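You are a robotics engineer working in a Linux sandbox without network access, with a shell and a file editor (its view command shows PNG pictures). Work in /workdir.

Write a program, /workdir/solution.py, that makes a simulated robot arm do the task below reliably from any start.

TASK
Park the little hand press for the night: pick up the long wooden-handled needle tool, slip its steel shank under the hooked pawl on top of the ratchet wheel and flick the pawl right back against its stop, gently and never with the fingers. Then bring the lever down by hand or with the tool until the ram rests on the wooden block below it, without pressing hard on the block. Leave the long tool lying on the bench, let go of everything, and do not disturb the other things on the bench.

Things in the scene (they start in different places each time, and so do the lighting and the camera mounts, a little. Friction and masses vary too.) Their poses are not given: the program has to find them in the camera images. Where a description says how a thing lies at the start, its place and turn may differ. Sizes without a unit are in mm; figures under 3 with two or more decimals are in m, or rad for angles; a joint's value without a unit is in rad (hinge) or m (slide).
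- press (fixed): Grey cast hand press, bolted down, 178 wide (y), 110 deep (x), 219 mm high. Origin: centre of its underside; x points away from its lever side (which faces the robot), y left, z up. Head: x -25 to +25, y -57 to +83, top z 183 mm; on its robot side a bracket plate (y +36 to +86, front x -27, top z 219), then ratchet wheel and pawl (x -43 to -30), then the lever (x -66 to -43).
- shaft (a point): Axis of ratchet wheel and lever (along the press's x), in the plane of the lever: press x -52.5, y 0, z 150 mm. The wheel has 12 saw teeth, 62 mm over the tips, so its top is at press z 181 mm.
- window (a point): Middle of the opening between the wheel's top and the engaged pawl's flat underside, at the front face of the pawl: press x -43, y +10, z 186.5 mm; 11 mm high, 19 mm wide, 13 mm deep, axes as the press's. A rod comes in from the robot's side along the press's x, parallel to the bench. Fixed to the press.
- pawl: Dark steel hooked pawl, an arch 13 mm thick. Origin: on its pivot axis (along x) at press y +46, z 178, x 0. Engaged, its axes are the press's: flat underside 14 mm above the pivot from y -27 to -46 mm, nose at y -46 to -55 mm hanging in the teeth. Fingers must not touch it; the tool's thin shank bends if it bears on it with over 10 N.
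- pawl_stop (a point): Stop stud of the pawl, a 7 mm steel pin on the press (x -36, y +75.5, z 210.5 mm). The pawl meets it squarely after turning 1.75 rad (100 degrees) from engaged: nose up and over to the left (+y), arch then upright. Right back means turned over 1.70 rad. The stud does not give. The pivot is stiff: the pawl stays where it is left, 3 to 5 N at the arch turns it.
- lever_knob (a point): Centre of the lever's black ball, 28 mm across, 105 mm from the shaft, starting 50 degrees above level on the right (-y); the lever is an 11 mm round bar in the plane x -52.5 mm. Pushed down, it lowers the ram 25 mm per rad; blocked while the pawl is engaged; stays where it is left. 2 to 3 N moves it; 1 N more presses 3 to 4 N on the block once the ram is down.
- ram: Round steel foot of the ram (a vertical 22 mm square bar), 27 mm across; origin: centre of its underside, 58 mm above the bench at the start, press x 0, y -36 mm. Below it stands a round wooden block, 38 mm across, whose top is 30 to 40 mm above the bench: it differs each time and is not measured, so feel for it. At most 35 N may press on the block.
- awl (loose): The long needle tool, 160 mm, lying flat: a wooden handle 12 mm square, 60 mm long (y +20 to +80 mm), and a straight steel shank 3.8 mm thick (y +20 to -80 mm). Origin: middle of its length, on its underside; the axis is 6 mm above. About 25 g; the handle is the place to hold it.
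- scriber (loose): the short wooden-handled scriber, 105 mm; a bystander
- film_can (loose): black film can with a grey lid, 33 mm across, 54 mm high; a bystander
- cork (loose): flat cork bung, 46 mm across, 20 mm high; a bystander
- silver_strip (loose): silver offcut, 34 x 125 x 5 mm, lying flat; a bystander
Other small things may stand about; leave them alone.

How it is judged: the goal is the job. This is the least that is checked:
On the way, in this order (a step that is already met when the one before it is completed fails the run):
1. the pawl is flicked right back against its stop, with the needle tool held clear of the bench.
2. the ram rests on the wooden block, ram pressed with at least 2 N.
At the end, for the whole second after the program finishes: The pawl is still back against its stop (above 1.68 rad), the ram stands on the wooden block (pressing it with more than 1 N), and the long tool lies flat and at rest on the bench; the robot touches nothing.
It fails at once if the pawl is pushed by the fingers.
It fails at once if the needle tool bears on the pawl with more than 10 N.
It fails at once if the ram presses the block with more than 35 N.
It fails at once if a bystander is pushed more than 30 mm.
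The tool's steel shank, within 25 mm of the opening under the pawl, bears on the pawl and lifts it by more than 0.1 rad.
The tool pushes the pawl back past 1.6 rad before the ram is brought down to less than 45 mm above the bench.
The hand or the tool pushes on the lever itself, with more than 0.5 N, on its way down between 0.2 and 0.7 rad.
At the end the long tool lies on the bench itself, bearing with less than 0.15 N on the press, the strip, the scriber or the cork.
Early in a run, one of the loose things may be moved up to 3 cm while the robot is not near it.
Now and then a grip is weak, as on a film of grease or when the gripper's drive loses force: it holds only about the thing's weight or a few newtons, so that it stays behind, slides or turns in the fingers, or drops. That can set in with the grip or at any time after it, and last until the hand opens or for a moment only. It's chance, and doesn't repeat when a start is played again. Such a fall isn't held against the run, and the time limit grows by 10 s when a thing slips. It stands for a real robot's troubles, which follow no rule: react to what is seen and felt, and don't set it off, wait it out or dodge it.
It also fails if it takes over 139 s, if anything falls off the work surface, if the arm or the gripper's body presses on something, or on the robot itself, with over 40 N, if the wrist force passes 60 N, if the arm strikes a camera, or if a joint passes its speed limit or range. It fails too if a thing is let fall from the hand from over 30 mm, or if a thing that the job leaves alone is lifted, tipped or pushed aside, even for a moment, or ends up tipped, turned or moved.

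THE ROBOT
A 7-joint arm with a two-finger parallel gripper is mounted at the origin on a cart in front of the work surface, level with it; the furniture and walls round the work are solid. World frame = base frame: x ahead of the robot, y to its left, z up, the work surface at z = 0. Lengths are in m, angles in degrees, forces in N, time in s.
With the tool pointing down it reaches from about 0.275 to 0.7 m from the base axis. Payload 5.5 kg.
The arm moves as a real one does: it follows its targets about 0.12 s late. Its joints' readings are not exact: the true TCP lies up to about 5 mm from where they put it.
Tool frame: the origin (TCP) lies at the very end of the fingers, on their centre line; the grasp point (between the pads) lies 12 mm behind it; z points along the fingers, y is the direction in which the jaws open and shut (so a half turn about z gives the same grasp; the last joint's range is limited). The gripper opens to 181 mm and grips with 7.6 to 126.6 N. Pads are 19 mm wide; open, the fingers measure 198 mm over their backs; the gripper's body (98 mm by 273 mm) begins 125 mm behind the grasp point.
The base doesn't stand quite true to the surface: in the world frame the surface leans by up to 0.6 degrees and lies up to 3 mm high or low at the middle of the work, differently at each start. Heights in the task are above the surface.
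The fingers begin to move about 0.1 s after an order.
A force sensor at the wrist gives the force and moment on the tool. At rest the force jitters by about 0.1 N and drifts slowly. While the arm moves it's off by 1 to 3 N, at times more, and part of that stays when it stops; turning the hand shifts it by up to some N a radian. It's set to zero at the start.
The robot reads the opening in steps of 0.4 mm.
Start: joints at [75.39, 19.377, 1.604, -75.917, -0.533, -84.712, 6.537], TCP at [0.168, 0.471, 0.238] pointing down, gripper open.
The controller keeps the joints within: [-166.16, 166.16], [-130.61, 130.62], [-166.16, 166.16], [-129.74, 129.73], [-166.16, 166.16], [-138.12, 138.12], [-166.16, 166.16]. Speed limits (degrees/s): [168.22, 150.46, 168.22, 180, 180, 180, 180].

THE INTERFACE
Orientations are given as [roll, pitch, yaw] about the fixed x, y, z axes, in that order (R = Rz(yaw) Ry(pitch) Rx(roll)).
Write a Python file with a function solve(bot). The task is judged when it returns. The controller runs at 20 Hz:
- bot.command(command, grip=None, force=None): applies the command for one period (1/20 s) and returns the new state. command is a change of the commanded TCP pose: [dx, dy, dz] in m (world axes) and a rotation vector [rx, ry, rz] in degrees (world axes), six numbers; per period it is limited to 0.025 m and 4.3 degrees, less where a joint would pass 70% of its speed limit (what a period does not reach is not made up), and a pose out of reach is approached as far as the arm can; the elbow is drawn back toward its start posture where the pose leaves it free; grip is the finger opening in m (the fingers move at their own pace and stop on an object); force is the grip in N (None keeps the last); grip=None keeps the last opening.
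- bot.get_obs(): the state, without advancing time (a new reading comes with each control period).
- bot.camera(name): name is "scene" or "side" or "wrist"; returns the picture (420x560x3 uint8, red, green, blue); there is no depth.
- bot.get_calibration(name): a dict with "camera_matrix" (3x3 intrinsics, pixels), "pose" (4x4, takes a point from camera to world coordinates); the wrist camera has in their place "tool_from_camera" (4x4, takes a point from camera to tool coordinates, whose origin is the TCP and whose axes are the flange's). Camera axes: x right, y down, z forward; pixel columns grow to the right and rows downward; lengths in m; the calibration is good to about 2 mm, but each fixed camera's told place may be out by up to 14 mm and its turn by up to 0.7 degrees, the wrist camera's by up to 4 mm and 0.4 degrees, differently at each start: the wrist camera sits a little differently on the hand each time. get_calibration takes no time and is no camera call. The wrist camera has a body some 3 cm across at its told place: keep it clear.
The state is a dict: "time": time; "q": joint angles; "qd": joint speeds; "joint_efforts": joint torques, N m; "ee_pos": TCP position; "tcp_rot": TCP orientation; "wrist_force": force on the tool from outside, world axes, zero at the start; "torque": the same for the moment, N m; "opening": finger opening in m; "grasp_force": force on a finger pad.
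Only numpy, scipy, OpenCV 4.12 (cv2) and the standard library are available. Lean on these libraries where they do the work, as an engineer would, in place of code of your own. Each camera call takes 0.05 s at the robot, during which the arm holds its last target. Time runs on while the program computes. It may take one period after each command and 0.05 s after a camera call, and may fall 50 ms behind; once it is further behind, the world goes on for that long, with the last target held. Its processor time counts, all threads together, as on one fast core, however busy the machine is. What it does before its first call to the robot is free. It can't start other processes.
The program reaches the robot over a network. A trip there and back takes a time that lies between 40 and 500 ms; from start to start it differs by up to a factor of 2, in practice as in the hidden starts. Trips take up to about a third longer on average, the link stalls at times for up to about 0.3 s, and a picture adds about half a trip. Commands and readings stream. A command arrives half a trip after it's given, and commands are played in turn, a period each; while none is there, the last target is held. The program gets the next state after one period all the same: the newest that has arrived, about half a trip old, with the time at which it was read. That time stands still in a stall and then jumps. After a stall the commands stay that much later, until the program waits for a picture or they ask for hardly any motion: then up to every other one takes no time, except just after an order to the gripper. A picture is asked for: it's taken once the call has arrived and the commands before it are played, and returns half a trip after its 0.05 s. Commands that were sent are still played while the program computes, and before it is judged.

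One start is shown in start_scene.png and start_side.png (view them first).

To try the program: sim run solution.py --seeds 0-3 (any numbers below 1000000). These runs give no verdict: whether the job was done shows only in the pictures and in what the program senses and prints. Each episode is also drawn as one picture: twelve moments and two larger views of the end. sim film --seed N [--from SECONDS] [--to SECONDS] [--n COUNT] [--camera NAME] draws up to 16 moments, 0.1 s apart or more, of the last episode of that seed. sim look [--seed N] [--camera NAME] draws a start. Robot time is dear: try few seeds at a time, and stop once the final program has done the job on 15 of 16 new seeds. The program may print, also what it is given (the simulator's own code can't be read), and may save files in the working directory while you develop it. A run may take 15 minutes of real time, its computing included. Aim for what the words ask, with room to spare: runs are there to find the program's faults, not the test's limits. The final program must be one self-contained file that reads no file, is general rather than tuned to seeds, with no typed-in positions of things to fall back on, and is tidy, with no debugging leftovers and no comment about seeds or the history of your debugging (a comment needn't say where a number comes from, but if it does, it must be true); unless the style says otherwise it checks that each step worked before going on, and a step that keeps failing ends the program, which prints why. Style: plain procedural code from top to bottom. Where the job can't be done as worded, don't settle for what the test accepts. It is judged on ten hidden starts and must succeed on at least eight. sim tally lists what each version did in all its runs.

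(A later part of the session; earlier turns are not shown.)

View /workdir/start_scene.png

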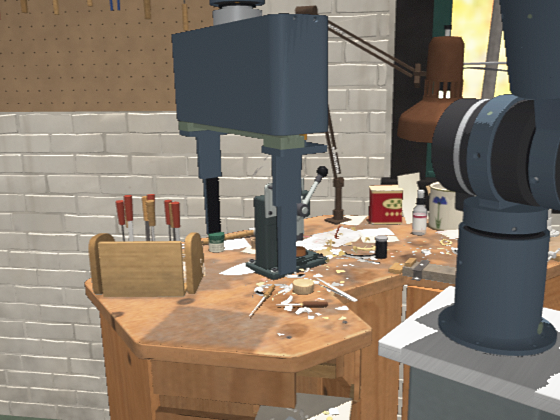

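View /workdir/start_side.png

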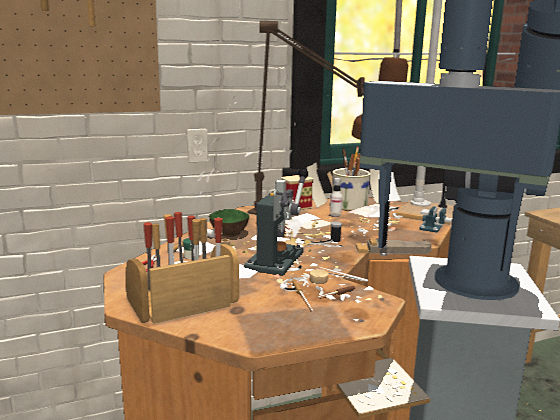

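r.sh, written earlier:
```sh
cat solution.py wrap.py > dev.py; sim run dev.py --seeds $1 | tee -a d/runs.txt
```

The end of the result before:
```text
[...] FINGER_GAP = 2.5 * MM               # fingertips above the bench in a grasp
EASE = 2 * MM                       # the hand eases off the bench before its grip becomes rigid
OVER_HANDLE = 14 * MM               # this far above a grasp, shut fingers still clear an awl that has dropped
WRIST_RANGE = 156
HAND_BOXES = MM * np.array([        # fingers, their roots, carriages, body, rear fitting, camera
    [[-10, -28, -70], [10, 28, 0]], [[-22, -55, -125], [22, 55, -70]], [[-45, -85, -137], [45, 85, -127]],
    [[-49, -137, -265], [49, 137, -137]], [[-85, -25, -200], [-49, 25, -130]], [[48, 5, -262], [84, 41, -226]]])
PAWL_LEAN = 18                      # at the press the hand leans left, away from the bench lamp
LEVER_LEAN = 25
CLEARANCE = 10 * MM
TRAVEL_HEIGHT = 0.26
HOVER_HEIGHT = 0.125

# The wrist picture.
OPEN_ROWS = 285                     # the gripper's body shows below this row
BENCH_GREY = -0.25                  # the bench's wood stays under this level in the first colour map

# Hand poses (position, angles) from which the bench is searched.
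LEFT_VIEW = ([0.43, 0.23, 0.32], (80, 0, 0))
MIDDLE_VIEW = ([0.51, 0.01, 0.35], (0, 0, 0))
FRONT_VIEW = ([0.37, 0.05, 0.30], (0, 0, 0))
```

```bash
cd /workdir && cat solution.py && cat wrap.py r.sh
```

```bash
cd /workdir && sh r.sh 100-103
```

```text
"""Park the hand press: flick the pawl back with the awl, lay the awl down, lower the ram onto the block.

Everything is measured with the wrist camera, so that most errors of its mount and of the joints cancel
between the awl and the press. Lengths are in metres unless scaled by MM; angles are in degrees.
"""
import itertools

import cv2
import numpy as np
from scipy.ndimage import distance_transform_edt, gaussian_filter1d, maximum_filter
from scipy.optimize import least_squares
from scipy.signal import find_peaks
from scipy.spatial.transform import Rotation

MM = 0.001
PERIOD = 0.05
DEADLINE = 134                      # seconds by which the ram should be down
SLIP_ALLOWANCE = 10
UP = np.array([0.0, 0.0, 1.0])

# The press, in its own frame.
SHAFT = MM * np.array([-52.5, 0, 150])
PIVOT = MM * np.array([0, 46, 178])
BRASS_CAP = MM * np.array([8, 10, 189.6])
KNOB_RADIUS = 14 * MM
LEVER_START = 50
PAWL_ENTRY = -6.5                   # on the pawl's arc, the middle of the opening under it
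PAWL_STOP = 100.3
BLOCK_TURNS = (41.2, 64.2)          # lever travel to the tallest and to the shortest block

# The awl, along its axis from its middle toward its tip.
TIP = 80 * MM
FERRULE = -14 * MM                  # where the bare steel begins
AXIS_HEIGHT = 6 * MM
# A grip is (place along the awl, turn of the hand, pitch of the hand). This one keeps the tip in the camera's view.
WORK_GRIP = (-32 * MM, 0, 0)

# The hand.
JAW_GAP = 36 * MM
GRIP_FORCE = 80
LIGHT_FORCE = 10                    # lets the awl settle in the fingers
FINGER_GAP = 2.5 * MM               # fingertips above the bench in a grasp
EASE = 2 * MM                       # the hand eases off the bench before its grip becomes rigid
OVER_HANDLE = 14 * MM               # this far above a grasp, shut fingers still clear an awl that has dropped
WRIST_RANGE = 156
HAND_BOXES = MM * np.array([        # fingers, their roots, carriages, body, rear fitting, camera
    [[-10, -28, -70], [10, 28, 0]], [[-22, -55, -125], [22, 55, -70]], [[-45, -85, -137], [45, 85, -127]],
    [[-49, -137, -265], [49, 137, -137]], [[-85, -25, -200], [-49, 25, -130]], [[48, 5, -262], [84, 41, -226]]])
PAWL_LEAN = 18                      # at the press the hand leans left, away from the bench lamp
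LEVER_LEAN = 25
CLEARANCE = 10 * MM
TRAVEL_HEIGHT = 0.26
HOVER_HEIGHT = 0.125

# The wrist picture.
OPEN_ROWS = 285                     # the gripper's body shows below this row
BENCH_GREY = -0.25                  # the bench's wood stays under this level in the first colour map

# Hand poses (position, angles) from which the bench is searched.
LEFT_VIEW = ([0.43, 0.23, 0.32], (80, 0, 0))
MIDDLE_VIEW = ([0.51, 0.01, 0.35], (0, 0, 0))
FRONT_VIEW = ([0.37, 0.05, 0.30], (0, 0, 0))


class Failure(Exception):
    """A step that cannot be completed; the text says why."""


# ---------------------------------------------------------------- geometry

def frame(rotation, origin):
    pose = np.eye(4)
    pose[:3, :3] = rotation.as_matrix()
    pose[:3, 3] = origin
    return pose


def transform(pose, points):
    return np.asarray(points) @ pose[:3, :3].T + pose[:3, 3]


def heading(yaw):
    return np.array([np.cos(np.radians(yaw)), np.sin(np.radians(yaw)), 0.0])


def yaw_of(vector):
    return np.degrees(np.arctan2(vector[1], vector[0]))


def at_height(point, z):
    return np.array([point[0], point[1], z])


def hand_rotation(yaw, pitch=0.0, lean=0.0):
    """Fingers down, tool x along `yaw`; pitch swings the fingertips forward, lean tips the hand to its left."""
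    return Rotation.from_euler("xyz", [180 - lean, -pitch, yaw], degrees=True)


def wrist_angle(position, yaw):
    """Roughly the last joint's angle when the hand points down at `position` with this yaw."""
    return yaw_of(position) + 5.5 - yaw


def unwound(position, yaw):
    """The same yaw, give or take whole turns, that lies nearest the middle of the last joint's range."""
    return yaw + 360 * round(wrist_angle(position, yaw) / 360)


def knob_centre(angle, radius=105 * MM):
    return SHAFT + radius * np.array([0, -np.cos(np.radians(angle)), np.sin(np.radians(angle))])


def pawl_contact(angle):
    """Where the awl's tip is, in the press frame, when its shank lies under the pawl turned by `angle`."""
    return PIVOT + Rotation.from_euler("x", -angle, degrees=True).apply(MM * np.array([-33, -37, 12.1]))


# ---------------------------------------------------------------- pictures

def project(view, points):
    local = transform(np.linalg.inv(view["pose"]), points) @ view["K"].T
    return local[..., :2] / local[..., 2:]


def pixel_to_level(view, pixels, z):
    """Where the rays through `pixels` meet the level plane at height z."""
    pixels = np.atleast_2d(pixels)
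    rays = np.c_[pixels, np.ones(len(pixels))] @ np.linalg.inv(view["K"]).T @ view["pose"][:3, :3].T
    eye = view["pose"][:3, 3]
    return eye + rays * (z - eye[2]) / rays[:, 2:]


def sample(image, pixels):
    """Bilinear samples of an image at an (m, n, 2) array of pixel positions."""
    return cv2.remap(image, pixels.astype(np.float32), None, cv2.INTER_LINEAR, borderMode=cv2.BORDER_REPLICATE)


def plan_view(view, image, centre, yaw, half_length, half_width, step):
    """Resample an image on a level grid through `centre`; columns run along `yaw`, rows to its left."""
    origin = centre - half_length * heading(yaw) - half_width * heading(yaw + 90)
    grid = np.c_[step * heading(yaw), step * heading(yaw + 90), origin - view["pose"][:3, 3]]
    homography = view["K"] @ view["pose"][:3, :3].T @ grid
    size = (round(2 * half_length / step) + 1, round(2 * half_width / step) + 1)
    return cv2.warpPerspective(image, homography, size, flags=cv2.INTER_LINEAR | cv2.WARP_INVERSE_MAP)


def colour_maps(image):
    """Log colour ratios that shadows leave alone: high on steel, on pale wood and on red paint."""
    red, green, blue = cv2.split(np.log(image + 8))
    return blue - red, 1.6 * green - 0.6 * blue - red, red - 1.5 * green + 0.5 * blue


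def ridge(image, gap):
    """How far each pixel stands above both its neighbours `gap` rows away."""
    return image - np.maximum(np.roll(image, gap, 0), np.roll(image, -gap, 0))


# ---------------------------------------------------------------- finding the press

def press_outline():
    """Outline samples of the press: point, tangent, rounding radius and outward side, in the press frame."""
    rows = []

    def line(a, b, count, radius, side):
        tangent = np.subtract(b, a) / np.linalg.norm(np.subtract(b, a))
        rows.extend((point, tangent, radius, side) for point in np.linspace(a, b, count))

    def circle(centre, flat_radius, ball_radius, angles):
        rows.extend((centre + flat_radius * heading(a), heading(a + 90), ball_radius, heading(a)) for a in angles)

    bar = [knob_centre(LEVER_START, radius * MM) / MM for radius in (30, 68)]
    circle(knob_centre(LEVER_START) / MM, 0, 13.6, range(140, 401, 10))
    circle(BRASS_CAP / MM, 0, 3.8, range(0, 360, 30))
    line([15.4, 25, 173.2], [15.4, 73, 173.2], 10, 9.8, [1, 0, 0])                  # head
    line([15.4, -48, 173.2], [15.4, -25, 173.2], 5, 9.8, [1, 0, 0])
    line([-17, 73.2, 173.2], [17, 73.2, 173.2], 12, 9.8, [0, 1, 0])
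    for s in (1, -1):
        line([10.85 * s, -44, 212.3], [10.85 * s, -28, 212.3], 6, 0, [s, 0, 0])     # top of the ram
        line([-8, 10.85 * s - 36, 212.3], [8, 10.85 * s - 36, 212.3], 6, 0, [0, s, 0])
        line(*bar, 8, 5.4, [s, 0, 0])                                               # lever
        line([-41, 75.5, 210.5], [-33, 75.5, 210.5], 5, 3.3, [0, s, 0])             # stop stud
        line([55.2 * s, -81, 10], [55.2 * s, 81, 10], 24, 0, [s, 0, 0])             # base
        line([-48, 89 * s, 10], [48, 89 * s, 10], 14, 0, [0, s, 0])
        for y in (77, -73.6):
            circle(np.array([42 * s, y, 15.3]), 7.4, 0, range(0, 360, 30))          # bolts
    points, tangents, radii, sides = (np.array(column, float) for column in zip(*rows))
    return points * MM, tangents, radii * MM, sides


OUTLINE = press_outline()
OUTLINE_SCREENS = MM * np.array([   # boxes that hide parts of the outline
    [[-23, -60, 125], [23, 81, 179]], [[-23, 25, 20], [23, 81, 179]], [[-44, -31, 120], [-25, 55, 200]],
    [[-66, -16, 134], [-44, 16, 166]], [[-29, 36, 165], [-24, 86, 205]], [[-10, -46, 180], [10, -26, 208]]])
PRESS_HULL = MM * np.array([        # boxes that the hand keeps out of
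    [[-55, -89, 0], [55, 89, 20]], [[-25, -66, 20], [32, 83, 190]], [[-11, -47, 190], [11, -25, 213]],
    [[-52, -31, 120], [-25, 86, 235]], [[-70, -85, 130], [-38, 18, 245]]])


def outline_points(view, press):
    """The outline's silhouette points in the press frame, and the camera's place in that frame."""
    points, tangents, radii, sides = OUTLINE
    eye = transform(np.linalg.inv(press), view["pose"][:3, 3])
    normals = np.cross(tangents, points - eye)
    normals *= (np.sign(np.sum(normals * sides, 1)) / np.linalg.norm(normals, axis=1))[:, None]
    return points + radii[:, None] * normals, eye


def outline_edges(view, press, reach):
    """Search `reach` pixels across each visible outline sample for the strongest edge."""
    points, eye = outline_points(view, press)
    pixels = project(view, transform(press, points))
    along = project(view, transform(press, points + MM * OUTLINE[1])) - pixels
    across = along[:, ::-1] * [-1, 1] / np.linalg.norm(along, axis=1)[:, None]
    hits = (OUTLINE_SCREENS - points[:, None, None]) / (eye - points)[:, None, None]
    enter, leave = hits.min(2).max(2), hits.max(2).min(2)
    visible = ~((enter < leave) & (leave > 0)).any(1)
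    visible &= (pixels > 3).all(1) & (pixels < [view["image"].shape[1] - 4, OPEN_ROWS]).all(1)
    offsets = np.arange(-reach - 1, reach + 1.01, 0.25)
    profiles = sample(view["image"], pixels[:, None] + offsets[:, None] * across[:, None])
    contrast = np.linalg.norm(profiles[:, 8:] - profiles[:, :-8], axis=2)
    best = contrast.argmax(1)
    found = visible & (contrast.max(1) > 10) & (best > 0) & (best < contrast.shape[1] - 1)
    return visible, found, pixels + offsets[4:-4][best, None] * across, across


def fit_press(view, guess):
    """Refine the press's pose on a picture's edges; also gives the share of the outline that matches."""
    def pose_of(x):
        return guess @ frame(Rotation.from_rotvec(x[3:]), x[:3])

    def misfit(x):
        pose = pose_of(x)
        pixels = project(view, transform(pose, outline_points(view, pose)[0]))
        return np.sum((pixels - edges) * across, 1)[found]

    def residuals(x):
        return np.r_[softness * np.arcsinh(misfit(x) / softness), x / [0.04, 0.04, 0.02, 0.008, 0.008, 0.2]]

    change = np.zeros(6)
    for reach in (9, 6, 4, 3, 2, 2):
        visible, found, edges, across = outline_edges(view, pose_of(change), reach)
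        softness = reach / 6
        change = least_squares(residuals, change, x_scale=[1, 1, 1, 5, 5, 5], max_nfev=8).x
    return pose_of(change), np.sum(np.abs(misfit(change)) < 0.8) / max(visible.sum(), 80)


def find_press(view):
    """Try the outline round each brass-coloured spot on grey; gives the best pose and its match."""
    grey = colour_maps(view["image"][:OPEN_ROWS])[0]
    ring = cv2.circle(np.zeros((23, 23), np.uint8), (11, 11), 10, 1)
    spot = cv2.erode(cv2.GaussianBlur(grey, (0, 0), 1.5), ring) - cv2.GaussianBlur(grey, (0, 0), 2.5)
    rows, columns = np.nonzero((spot == maximum_filter(spot, 15)) & (spot > 0.2))
    guesses = []
    for i in np.argsort(-spot[rows, columns])[:3]:
        cap = pixel_to_level(view, [columns[i], rows[i]], BRASS_CAP[2])[0]
        for yaw in range(-60, 61, 2):
            turn = Rotation.from_euler("z", yaw, degrees=True)
            guesses.append(frame(turn, cap - turn.apply(BRASS_CAP)))
    guesses.sort(key=lambda guess: -outline_edges(view, guess, 3)[1].sum())
    return max((fit_press(view, guess) for guess in guesses[:3]), key=lambda fit: fit[1], default=(None, 0.0))


# ---------------------------------------------------------------- finding the awl

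def find_awl(view, centre, reach, yaws):
    """Look for a steel line with a wooden bar at one end; gives (middle, yaw of the tip), or None."""
    step, border = 1.5 * MM, 55
    radius = reach + border * step
    maps = cv2.merge(colour_maps(view["image"][:OPEN_ROWS])[:2])
    best, awl = 0.55, None
    for yaw in yaws:
        grey, yellow = cv2.split(cv2.blur(plan_view(view, maps, centre, yaw, radius, radius, step), (5, 1)))
        steel = np.clip(ridge(grey, 3) / 0.12, 0, 1)
        pale = np.clip(ridge(cv2.blur(yellow, (1, 3)), 6) / 0.06, -0.5, 1)
        warm = np.clip(ridge(-cv2.blur(grey, (1, 3)), 6) / 0.1, 0, 1)
        wood = np.maximum(pale, 0.7 * warm * (pale > -0.4))
        shank, handle = cv2.blur(steel, (61, 1)), cv2.blur(wood - steel, (35, 1))
        for sign in (1, -1):
            score = np.roll(shank, -22 * sign, 1) * (0.4 + 0.6 * np.roll(handle, 33 * sign, 1))
            _, peak, _, (column, row) = cv2.minMaxLoc(score[border:-border, border:-border])
            if peak > best:
                middle = centre + (column * step - reach) * heading(yaw) + (row * step - reach) * heading(yaw + 90)
                best, awl = peak, (middle, yaw if sign > 0 else yaw + 180)
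    return awl


def align_with_shank(view, middle, yaw):
    """Shift and turn the awl's axis, at its height, onto the centre line of the steel."""
    step = 0.25 * MM
    grey = plan_view(view, colour_maps(view["image"])[0], middle, yaw, 70 * MM, 9 * MM, step)
    line = ridge(cv2.GaussianBlur(grey, (0, 0), 6, sigmaY=4), 14)[14:-14, 250::5]
    points = np.c_[250 + 5 * np.arange(line.shape[1]), 14 + line.argmax(0)] * step - [70 * MM, 9 * MM]
    dx, dy, x, y = cv2.fitLine((points / step).astype(np.float32), cv2.DIST_WELSCH, 1.5, 0.01, 0.001).ravel()
    return middle + step * (y - x * dy / dx) * heading(yaw + 90), yaw + np.degrees(np.arctan(dy / dx))


def steel_ends(view, middle, yaw, reach):
    """Where along the given axis the bare steel begins and ends, each within `reach` of its place; or None."""
    step = 0.1 * MM
    strip = plan_view(view, view["image"], middle, yaw, 100 * MM, 3 * MM, step)
    along = np.arange(strip.shape[1]) * step - 100 * MM
    core = strip[26:35].mean(0)
    contrast = np.min([np.linalg.norm(core - side.mean(0), axis=1) for side in (strip[:4], strip[-4:])], 0)

    def rises(profile, place, distance, least):
        rise = gaussian_filter1d(profile, 8, order=1) * 8 * np.sqrt(2 * np.pi)
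        return [(rise[i], along[i]) for i in find_peaks(rise, height=least)[0] if abs(along[i] - place) < distance]

    greyer = rises(np.log((core[:, 2] + 8) / (core[:, 0] + 8)), FERRULE, reach, 0.15)
    fading = rises(-np.log(contrast + 8), TIP, reach, 0.4)
    fading = fading and rises(-contrast, max(fading)[1], 1.5 * MM, 6)
    if not (greyer and fading):
        return None
    # Wood gives way to brass and brass to steel: the last clear step is the one wanted.
    return np.array([max(place for rise, place in greyer if rise > 0.3 * max(greyer)[0]), max(fading)[1]])
< truncated lines 316-660 >
...LEARANCE:
        lead = np.zeros(3)
    if arm["state"]["opening"] > 2 * MM:
        travel(arm, position + lead + 0.125 * UP, angles)
    if arm["state"]["opening"] < 2 * MM:
        print("The awl has dropped from the fingers.")
        scene["deadline"] = DEADLINE + SLIP_ALLOWANCE
        return False
    move(arm, position + OVER_HANDLE * UP, speed=0.15, grip=0.0, force=LIGHT_FORCE)
    view = look(arm)
    if still_held(arm, view, held, 3 * MM) if held else gripping(arm):
        move(arm, position + MM * UP, speed=0.05)
        hold(arm, 0.15)
    let_go(arm)
    return True


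def lift(arm, held=None):
    """Raise the awl just off the bench and check the grip; lets go again if it is not sound."""
    move(arm, arm["position"] + OVER_HANDLE * UP, speed=0.08)
    view = look(arm)
    sound = still_held(arm, view, held) if held else gripping(arm)
    if not sound:
        let_go(arm)
    return sound


def shift_awl(arm, scene, awl, grip):
    """Move the awl, held with `grip`, to a clear place where the working grip fits; gives where it should lie."""
    spot = choose_spot(scene, awl, grip)
    position, angles = grasp_pose(awl, grip)
    if not take(arm, position, angles):
        let_go(arm)
        return awl
    spot = (spot[0] + arm["position"] - position - EASE * UP, spot[1])
    if not lift(arm):
        return awl
    position, angles = grasp_pose(spot, grip)
    return spot if lay_down(arm, scene, position + 2 * MM * UP, angles) else None


def pick_up_awl(arm, scene, awl):
    """Take the awl, last known at `awl` or lost if None, in the working grip; gives its pose in the hand."""
    poor_grips = 0
    for _ in range(7):
        if awl is None:
            awl, scene["fallen"] = search_for_awl(arm, scene), True
        awl, exact, view = inspect_awl(arm, scene, awl)
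        if awl is None:
            continue
        grip = choose_grip(scene, awl, view if scene["fallen"] else None)
        if not exact or grip != WORK_GRIP or poor_grips == 2:
            poor_grips = 0
            awl = shift_awl(arm, scene, awl if exact else (awl[0] + 3 * MM * UP, awl[1]), grip)
            continue
        position, angles = grasp_pose(awl)
        view = take(arm, position, angles)
        expected = np.array([-WORK_GRIP[0], 0, AXIS_HEIGHT - FINGER_GAP])
        in_hand = view and measure_awl(from_hand(arm, view), expected, 0, tolerance=6.5 * MM)
        if in_hand:
            held = {"awl": in_hand, "sightings": [in_hand[0]]}
            awl = (awl[0] + arm["position"] - position - EASE * UP, awl[1])
            if lift(arm, held):
                scene["home"] = scene["home"] or (choose_spot(scene, awl, grip) if scene["fallen"] else awl)
                return held
        else:
            let_go(arm)
        print("The grip on the awl is not sound; taking it again.")
        poor_grips += 1
    raise Failure("the awl could not be picked up")


def sight_press(arm, scene, held):
    """Hold the awl over the press and measure both in one picture; False if the awl has slipped."""
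    start = at_height(transform(scene["press"], MM * np.array([-125, 45, 0])), TRAVEL_HEIGHT)
    travel(arm, start, (yaw_of(scene["press"][:3, 0]), 0, PAWL_LEAN))
    height = 250 if scene["pawl"] > 0 else 238      # a pawl that is part way over stands taller
    seen_firm = fitted = False
    for place in ([-104, 40, height], [-110, 55, height + 2], [-98, 20, height + 8]):
        move(arm, transform(scene["press"], MM * np.array(place)), speed=0.1)
        view = look(arm)
        if not gripping(arm):
            return False
        seen_firm = seen_firm or still_held(arm, view, held)
        if not fitted:
            press, match = fit_press(view, scene["press"])
            fitted = match > 0.55
            scene["press"] = press if fitted else scene["press"]
        if seen_firm and fitted:
            return True
    if not fitted:
        raise Failure("the press could not be measured from close by")
    return False


def push_along(arm, path, values, zero):
    """Follow path(value), a period per value; yields the value, the resistance to the motion and the whole force."""
    recent = []
    for value in values:
        command(arm, path(value))
        recent = recent[-3:] + [arm["state"]["wrist_force"] - zero]
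        force = np.mean(recent, 0)
        yield value, resistance(path, value, force), np.linalg.norm(force)


def resistance(path, value, force):
    direction = path(value + 0.001) - path(value)
    return -force @ direction / np.linalg.norm(direction)


def flick_pawl(arm, scene, held):
    """Slip the shank under the pawl, swing it back until the stop is felt, and withdraw; True if it was felt."""
    press = scene["press"].copy()
    angles, inward = (yaw_of(press[:3, 0]), 0, PAWL_LEAN), press[:3, 0]
    tip = tip_offset(held, angles)

    def arc(angle):
        return transform(press, pawl_contact(angle)) - tip

    def insertion(depth):
        return arc(PAWL_ENTRY) + depth * MM * inward

    move(arm, at_height(insertion(-28), arm["position"][2]) + 0.02 * press[:3, 1], angles, speed=0.2)
    move(arm, insertion(-28), speed=0.15)
    move(arm, insertion(-16), speed=0.04)
    view = look(arm)
    angle, at_stop = PAWL_ENTRY, False
    if still_held(arm, view, held, 1.5 * MM):
        # The joints' play has moved the hand a little on the way down; this picture shows by how much.
        closer, match = fit_press(view, press)
        if match > 0.5:
            error = transform(closer, pawl_contact(0)) - transform(press, pawl_contact(0))
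            press[:3, 3] += 0.7 * error.clip(-3 * MM, 3 * MM)
        zero = resting_force(arm)
        depths = np.r_[np.arange(-16, -13, 0.35), np.arange(-13, -7, 0.18), np.arange(-7, 0.1, 0.35)]
        if any(drag > 3 for _, drag, _ in push_along(arm, insertion, depths, zero)):
            print("The awl's tip met something on its way under the pawl.")
        else:
            angle, at_stop = swing_pawl(arm, scene, arc, zero)
            move(arm, arc(max(angle - 8, PAWL_ENTRY)), speed=0.02)
    move(arm, arm["position"] - 28 * MM * inward, speed=0.05)
    return at_stop


def swing_pawl(arm, scene, arc, zero):
    """Lift the pawl along its arc, feeling it all the way; gives the angle reached and whether it is at the stop."""
    slowing = PAWL_STOP - 2.5 - np.cumsum(np.linspace(0.1, 0.7, 20))[::-1]
    angles = np.r_[np.arange(PAWL_ENTRY, slowing[0], 0.7), slowing]
    drags, slack = [], 0
    for angle, drag, force in push_along(arm, arc, angles, zero):
        drags.append(drag)
        slack = slack + 1 if drag < 0.7 and scene["pawl"] + 20 < angle < slowing[0] else 0
        if slack > 5 or force > 7 or not gripping(arm):
            print(f"The pawl did not follow the awl at {angle:.0f} degrees (force {force:.1f} N).")
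            scene["pawl"] = max(scene["pawl"], angle)
            return angle, False
    sliding = np.median(drags[-45:-10])
    if sliding < 1.2:       # an earlier try left the pawl nearly back: allow for the stiffest pivot
        sliding = 3.5
    while angle < PAWL_STOP + 12 and gripping(arm):
        for angle, drag, force in push_along(arm, arc, np.arange(angle + 0.1, PAWL_STOP + 12.3, 0.09), zero):
            if drag > sliding + 1.4 or force > 7:
                break
        look(arm)
        rest = resting_force(arm) - zero
        extra, force = resistance(arc, angle, rest) - sliding, np.linalg.norm(rest)
        if extra > (2 if angle > PAWL_STOP + 1.5 else 2.8) or force > 7:
            print(f"Stop felt at {angle:.1f} degrees: {force:.1f} N, against {sliding:.1f} N on the way.")
            return angle, angle > PAWL_STOP - 2.5
        angle += 0.5
    scene["pawl"] = PAWL_STOP
    return angle, False


def put_awl_away(arm, scene, held):
    """Lay the awl at its place on the bench; gives that pose, or None if the awl has dropped."""
    return scene["home"] if lay_down(arm, scene, *grasp_pose(scene["home"]), held) else None


def lever_reading(press, state, zero):
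    """The force at the knob that turns the lever down, from the hand's moment about the shaft."""
    reach = transform(np.linalg.inv(press), state["ee_pos"]) - SHAFT
    return -np.cross(reach, (state["wrist_force"] - zero) @ press[:3, :3])[0] / (105 * MM)


def lower_ram(arm, scene):
    """Push the knob down with the fingertips, until the ram is felt on the block."""
    press = scene["press"]
    angles = (yaw_of(press[:3, 0]) + 90, -LEVER_LEAN, 0)
    fingers = hand_rotation(*angles).apply(UP)

    def arc(turn):
        return transform(press, knob_centre(LEVER_START - turn)) - KNOB_RADIUS * fingers

    def load(states):
        return np.array([lever_reading(press, state, zero) for state in states])

    travel(arm, transform(press, MM * np.array([-70, 80, 285])), angles, grip=8 * MM, force=40)
    move(arm, arc(-6) - 20 * MM * fingers)
    move(arm, arc(-6), speed=0.08)
    look(arm)
    zero = resting_force(arm)
    try:
        for turn in np.arange(-6, 12, 0.25):
            command(arm, arc(turn))
            if load(arm["readings"][-2:]).min() > 1.3:
                break
        else:
            raise Failure("the lever's knob was not felt")
        turns = np.arange(-6, 12, 0.1)
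        misses = [(arc(t) - arm["readings"][-2]["ee_pos"]) @ fingers for t in turns]
        offset = np.interp(0, misses, turns)
        # The pace tapers so that the arm does not overshoot into the tallest block.
        while turn < BLOCK_TURNS[0] + offset - 2:
            turn += np.clip((BLOCK_TURNS[0] + offset - 1.5 - turn) / 10, 0.05, 0.6)
            command(arm, arc(turn))
            if load(arm["readings"][-2:]).min() > 8:
                raise Failure("the lever is blocked")
        feel_for_block(arm, arc, load, turn, BLOCK_TURNS[1] + offset + 4, scene["deadline"])
    finally:
        move(arm, arm["position"] - 25 * MM * fingers, speed=0.1)


def feel_for_block(arm, arc, load, turn, last_turn, deadline):
    """Creep on until the lever's load rises, back off at once, and check that the rise was real.

    The block is stiff, so the pace keeps the travel that is under way in the link to about half a millimetre.
    """
    pace = 0.3 / (np.median(arm["trips"]) + 0.17)
    drags, rise = list(load(arm["readings"][-40:])), 0.9
    for _ in range(6):
        while load(arm["readings"][-2:]).min() < np.median(drags[-60:]) + rise:
            if turn > last_turn:
                raise Failure("the ram did not meet the block")
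            now, before = arm["state"]["time"], arm["readings"][-3]["time"]
            if now > before:
                needed = (last_turn - 3 - turn) / max(deadline - now, 1)
                turn += PERIOD * np.clip(needed, pace, 1.45 * pace)
                drags += [drag for drag in load([arm["state"]]) if drag > 1]
            command(arm, arc(turn))
        first = len(arm["readings"]) - 1
        move(arm, arc(turn - 5), speed=0.05)
        hold(arm, 0.5)
        look(arm)
        low = arm["readings"][first]["ee_pos"][2] + 0.3 * MM
        pressed = load(state for state in arm["readings"][first:] if state["ee_pos"][2] < low)
        extra = np.sort(pressed)[-2:].mean() - np.median(drags[-60:])
        if extra > 2:
            print(f"Block felt after {turn:.1f} degrees: {extra:.1f} N more on the knob.")
            return
        turn, rise = turn - 1.5, min(rise + 0.3, 1.8)
        move(arm, arc(turn), speed=0.005)
    raise Failure("the block could not be felt for certain")


def park_press(arm):
    scene = survey(arm)
    awl = scene["first_awl"]
    for _ in range(4):
        held = pick_up_awl(arm, scene, awl)
        flicked = sight_press(arm, scene, held) and flick_pawl(arm, scene, held)
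        awl = put_awl_away(arm, scene, held)
        if flicked:
            break
        print("The pawl is not back yet; taking a fresh grip on the awl.")
    else:
        raise Failure("the pawl could not be flicked back to its stop")
    for _ in range(3):
        lying = awl and inspect_awl(arm, scene, awl)[0]
        if lying and np.linalg.norm(lying[0] - scene["home"][0]) < 25 * MM:
            break
        awl = put_awl_away(arm, scene, pick_up_awl(arm, scene, lying))
    else:
        raise Failure("the awl could not be laid on the bench")
    lower_ram(arm, scene)


def solve(bot):
    arm = connect(bot)
    try:
        park_press(arm)
        print("The press is parked.")
    except Failure as reason:
        print(f"Stopped: {reason}.")
    hold(arm, 0.3)

import pickle as _pk, traceback as _tb, sys as _sys
np.set_printoptions(precision=4,suppress=True,linewidth=170)
_solve=solve
class _Bot:
    def __init__(s,b):
        s.b=b;s.log=[];s.pics=[];s.cal=b.get_calibration('wrist');s.c=np.array(b.get_obs()['ee_pos']);s.g=None
        s.id=int(abs(b.get_calibration('scene')['pose'][0,3])*1e7)%100000;print('id',s.id)
    def get_obs(s):return s.b.get_obs()
    def get_calibration(s,n):return s.b.get_calibration(n)
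    def command(s,c,**k):
        o=s.b.command(c,**k);s.c=s.c+np.array(c[:3]);s.log.append(dict(o,cp=s.c,fn=[f.name for f in _tb.StackSummary.extract(_tb.walk_stack(None),limit=4,lookup_lines=False)]));return o
    def camera(s,n):
        im=s.b.camera(n);s.pics.append((len(s.log),n,im));return im
    def save(s):_pk.dump(dict(log=s.log,pics=s.pics,cal=s.cal),open(f'/workdir/d/r_{s.id}.pk','wb'))
def solve(bot):
    b=_Bot(bot)
    try:_solve(b)
    finally:b.save()
_B=[None]
def _tr(name,fmt):
    f=globals()[name]
    def g(*a,**k):
        r=f(*a,**k);print(f"  [{_B[0].log[-1]['time']:.1f} p{len(_B[0].pics)-1}]",name,fmt(r,a));return r
    globals()[name]=g
_aw=lambda r,a:r and f"{(r[0]*1000).round(1)} {r[1]:.1f}"
_tr('measure_awl',_aw);_tr('spot_awl',_aw);_tr('choose_spot',_aw)
_tr('choose_grip',lambda r,a:(r,round(room_for_hand(a[0],*grasp_pose(a[1],r)),3)))
_tr('find_press',lambda r,a:r[0] is not None and f"{(r[0][:3,3]*1000).round(1)} {yaw_of(r[0][:3,0]):.1f} q{r[1]:.2f}")
_tr('sight_press',lambda r,a:(r,(a[1]['press'][:3,3]*1000).round(1),fit_press(_B[0].last,a[1]['press'])[1] if 0 else ''))
_tr('still_held',lambda r,a:(bool(r),(lambda e:None if e is None else ((e-[FERRULE,TIP])*1000).round(1))(steel_ends(from_hand(a[0],a[1]),*a[2]['awl'],.004))))
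_tr('flick_pawl',lambda r,a:r);_tr('lower_ram',lambda r,a:('trip',np.median(a[0]['trips']).round(2)));_tr('feel_for_block',lambda r,a:(round(a[3],1),round(a[4]-68.2,1)))
def solve(bot):
    b=_B[0]=_Bot(bot)
    try:_solve(b)
    finally:b.save()

_sw=swing_pawl
def swing_pawl(arm,scene,arc,entry):
    n=len(arm['readings']);r=_sw(arm,scene,arc,entry);R=arm['readings'][n+6:];F=np.array([o['wrist_force'] for o in R]);F-=F[:3].mean(0)
    k=np.argmax(F[:,2]<-1);print('    gap to pawl mm',round((R[k-1]['ee_pos'][2]-R[0]['ee_pos'][2])*1000,1),'max',np.linalg.norm(F,axis=1).max().round(1));return r
cat solution.py wrap.py > dev.py; sim run dev.py --seeds $1 | tee -a d/runs.txt
```

```text
seed 100: ran (93.87 s, 0.92 s of it while the program computed)
  peaks (forces smoothed over 0.04 s; joint_speed as a share of its limit): {'wrist_N': 9.65, 'joint_speed': 0.51}
  printed:
    id 14331
      [5.5 p1] find_press [559.9   4.1  -1.6] -27.7 q0.82
      [5.5 p1] spot_awl [398.4 258.6   4.4] 162.0
      [5.5 p1] choose_grip ((-0.032, 0, 0), np.float64(0.058))
      [11.3 p2] measure_awl [411.5 281.9   5.6] 162.5
      [11.3 p2] choose_grip ((-0.032, 0, 0), np.float64(0.052))
      [17.2 p3] measure_awl [33.3 -0.4  2.7] 0.0
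      [18.7 p4] still_held (True, array([-0.1, -0.1]))
      [25.1 p5] still_held (True, array([ 0. , -0.3]))
      [25.1 p5] sight_press (True, array([561.8,   8.8,  -0. ]), '')
      [28.6 p6] still_held (True, array([-0.1, -0.5]))
    Stop felt at 105.8 degrees: 5.7 N, against 2.6 N on the way.
        gap to pawl mm 5.1 max 5.8
      [46.9 p7] flick_pawl True
      [54.1 p8] still_held (True, array([ 0.1, -0.9]))
      [55.7 p8] choose_grip ((-0.032, 0, 0), np.float64(0.052))
      [58.1 p9] measure_awl [413.3 283.6   5.2] 162.4
    Block felt after 48.9 degrees: 5.7 N more on the knob.
      [91.2 p11] feel_for_block (np.float64(41.1), np.float64(1.9))
      [91.7 p11] lower_ram ('trip', np.float64(0.57))
    The press is parked.
seed 101: ran (77.62 s, 0.92 s of it while the program computed)
  peaks (forces smoothed over 0.04 s; joint_speed as a share of its limit): {'wrist_N': 10.86, 'joint_speed': 0.58}
  printed:
    id 34384
      [5.2 p1] find_press [527.6 -90.   -0.9] -23.0 q0.69
      [5.2 p1] spot_awl [426.4 275.1   5.1] 328.0
      [5.2 p1] choose_grip ((-0.032, 0, 0), np.float64(0.119))
      [9.8 p2] measure_awl [393.8 286.1   4. ] 328.7
      [9.8 p2] choose_grip ((-0.032, 0, 0), np.float64(0.152))
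      [15.4 p3] measure_awl [31.6  0.4  2. ] -0.0
      [16.8 p4] still_held (True, array([ 0. , -0.1]))
      [21.5 p5] still_held (True, array([ 0.1, -0.1]))
      [21.5 p5] sight_press (True, array([527.3, -89.1,  -4.6]), '')
      [24.7 p6] still_held (True, array([0.1, 0.2]))
    Stop felt at 103.4 degrees: 5.7 N, against 3.0 N on the way.
        gap to pawl mm 6.0 max 5.6
      [41.5 p7] flick_pawl True
      [46.9 p8] still_held (True, array([ 0.2, -0.5]))
      [48.4 p8] choose_grip ((-0.032, 0, 0), np.float64(0.152))
      [50.6 p9] measure_awl [394.2 288.1   4.4] 329.0
    Block felt after 44.9 degrees: 4.3 N more on the knob.
      [75.2 p11] feel_for_block (np.float64(38.8), np.float64(-0.4))
      [75.6 p11] lower_ram ('trip', np.float64(0.41))
    The press is parked.
seed 102: ran (8.26 s, 0.88 s of it while the program computed)
  peaks (forces smoothed over 0.04 s; joint_speed as a share of its limit): {'wrist_N': 2.22, 'joint_speed': 0.27}
  printed:
    id 24959
      [5.2 p1] find_press [591.2 -61.7  -2.7] -17.8 q0.80
      [5.2 p1] spot_awl [587.2  53.7   3.3] 170.0
    Stopped: there is no room for the hand round the awl.
seed 103: ran (116.94 s, 1.03 s of it while the program computed)
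  peaks (forces smoothed over 0.04 s; joint_speed as a share of its limit): {'wrist_N': 15.77, 'joint_speed': 0.44}
  printed:
    id 33628
      [5.5 p1] find_press [ 467.3 -110.6   -0.5] -3.4 q0.47
      [7.6 p2] find_press [ 466.2 -109.9   -2.5] -3.4 q0.69
      [7.6 p2] spot_awl [471.4 308.6   3.5] 118.0
      [7.6 p2] choose_grip ((-0.032, 0, 0), np.float64(0.021))
      [12.5 p3] measure_awl [458.3 295.5   5.4] 117.8
      [12.5 p3] choose_grip ((-0.032, 0, 0), np.float64(0.028))
    The grip is weak; closing the fingers again.
      [20.9 p5] measure_awl [32.1 -0.1  1.7] 0.0
      [22.4 p6] still_held (True, array([0., 0.]))
      [27.6 p7] still_held (True, array([-0.1, -0.2]))
      [27.6 p7] sight_press (True, array([ 466.9, -108.4,   -2.7]), '')
      [31.0 p8] still_held (True, array([-0.1, -0.2]))
    Stop felt at 105.5 degrees: 5.5 N, against 2.9 N on the way.
        gap to pawl mm 7.6 max 5.4
      [49.1 p9] flick_pawl True
      [55.4 p10] still_held (True, array([ 0.3, -0.6]))
      [56.9 p10] choose_grip ((-0.032, 0, 0), np.float64(0.028))
      [59.0 p11] measure_awl [460.3 296.4   5.8] 117.6
    Block felt after 59.5 degrees: 5.4 N more on the knob.
      [114.5 p13] feel_for_block (np.float64(40.2), np.float64(0.9))
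      [114.9 p13] lower_ram ('trip', np.float64(0.49))
    The press is parked.
seed 100 drawn, picture: /workdir/pics/film_37_100.png
seed 101 drawn, picture: /workdir/pics/film_37_101.png
seed 102 drawn, picture: /workdir/pics/film_37_102.png
seed 103 drawn, picture: /workdir/pics/film_37_103.png
4 run
```

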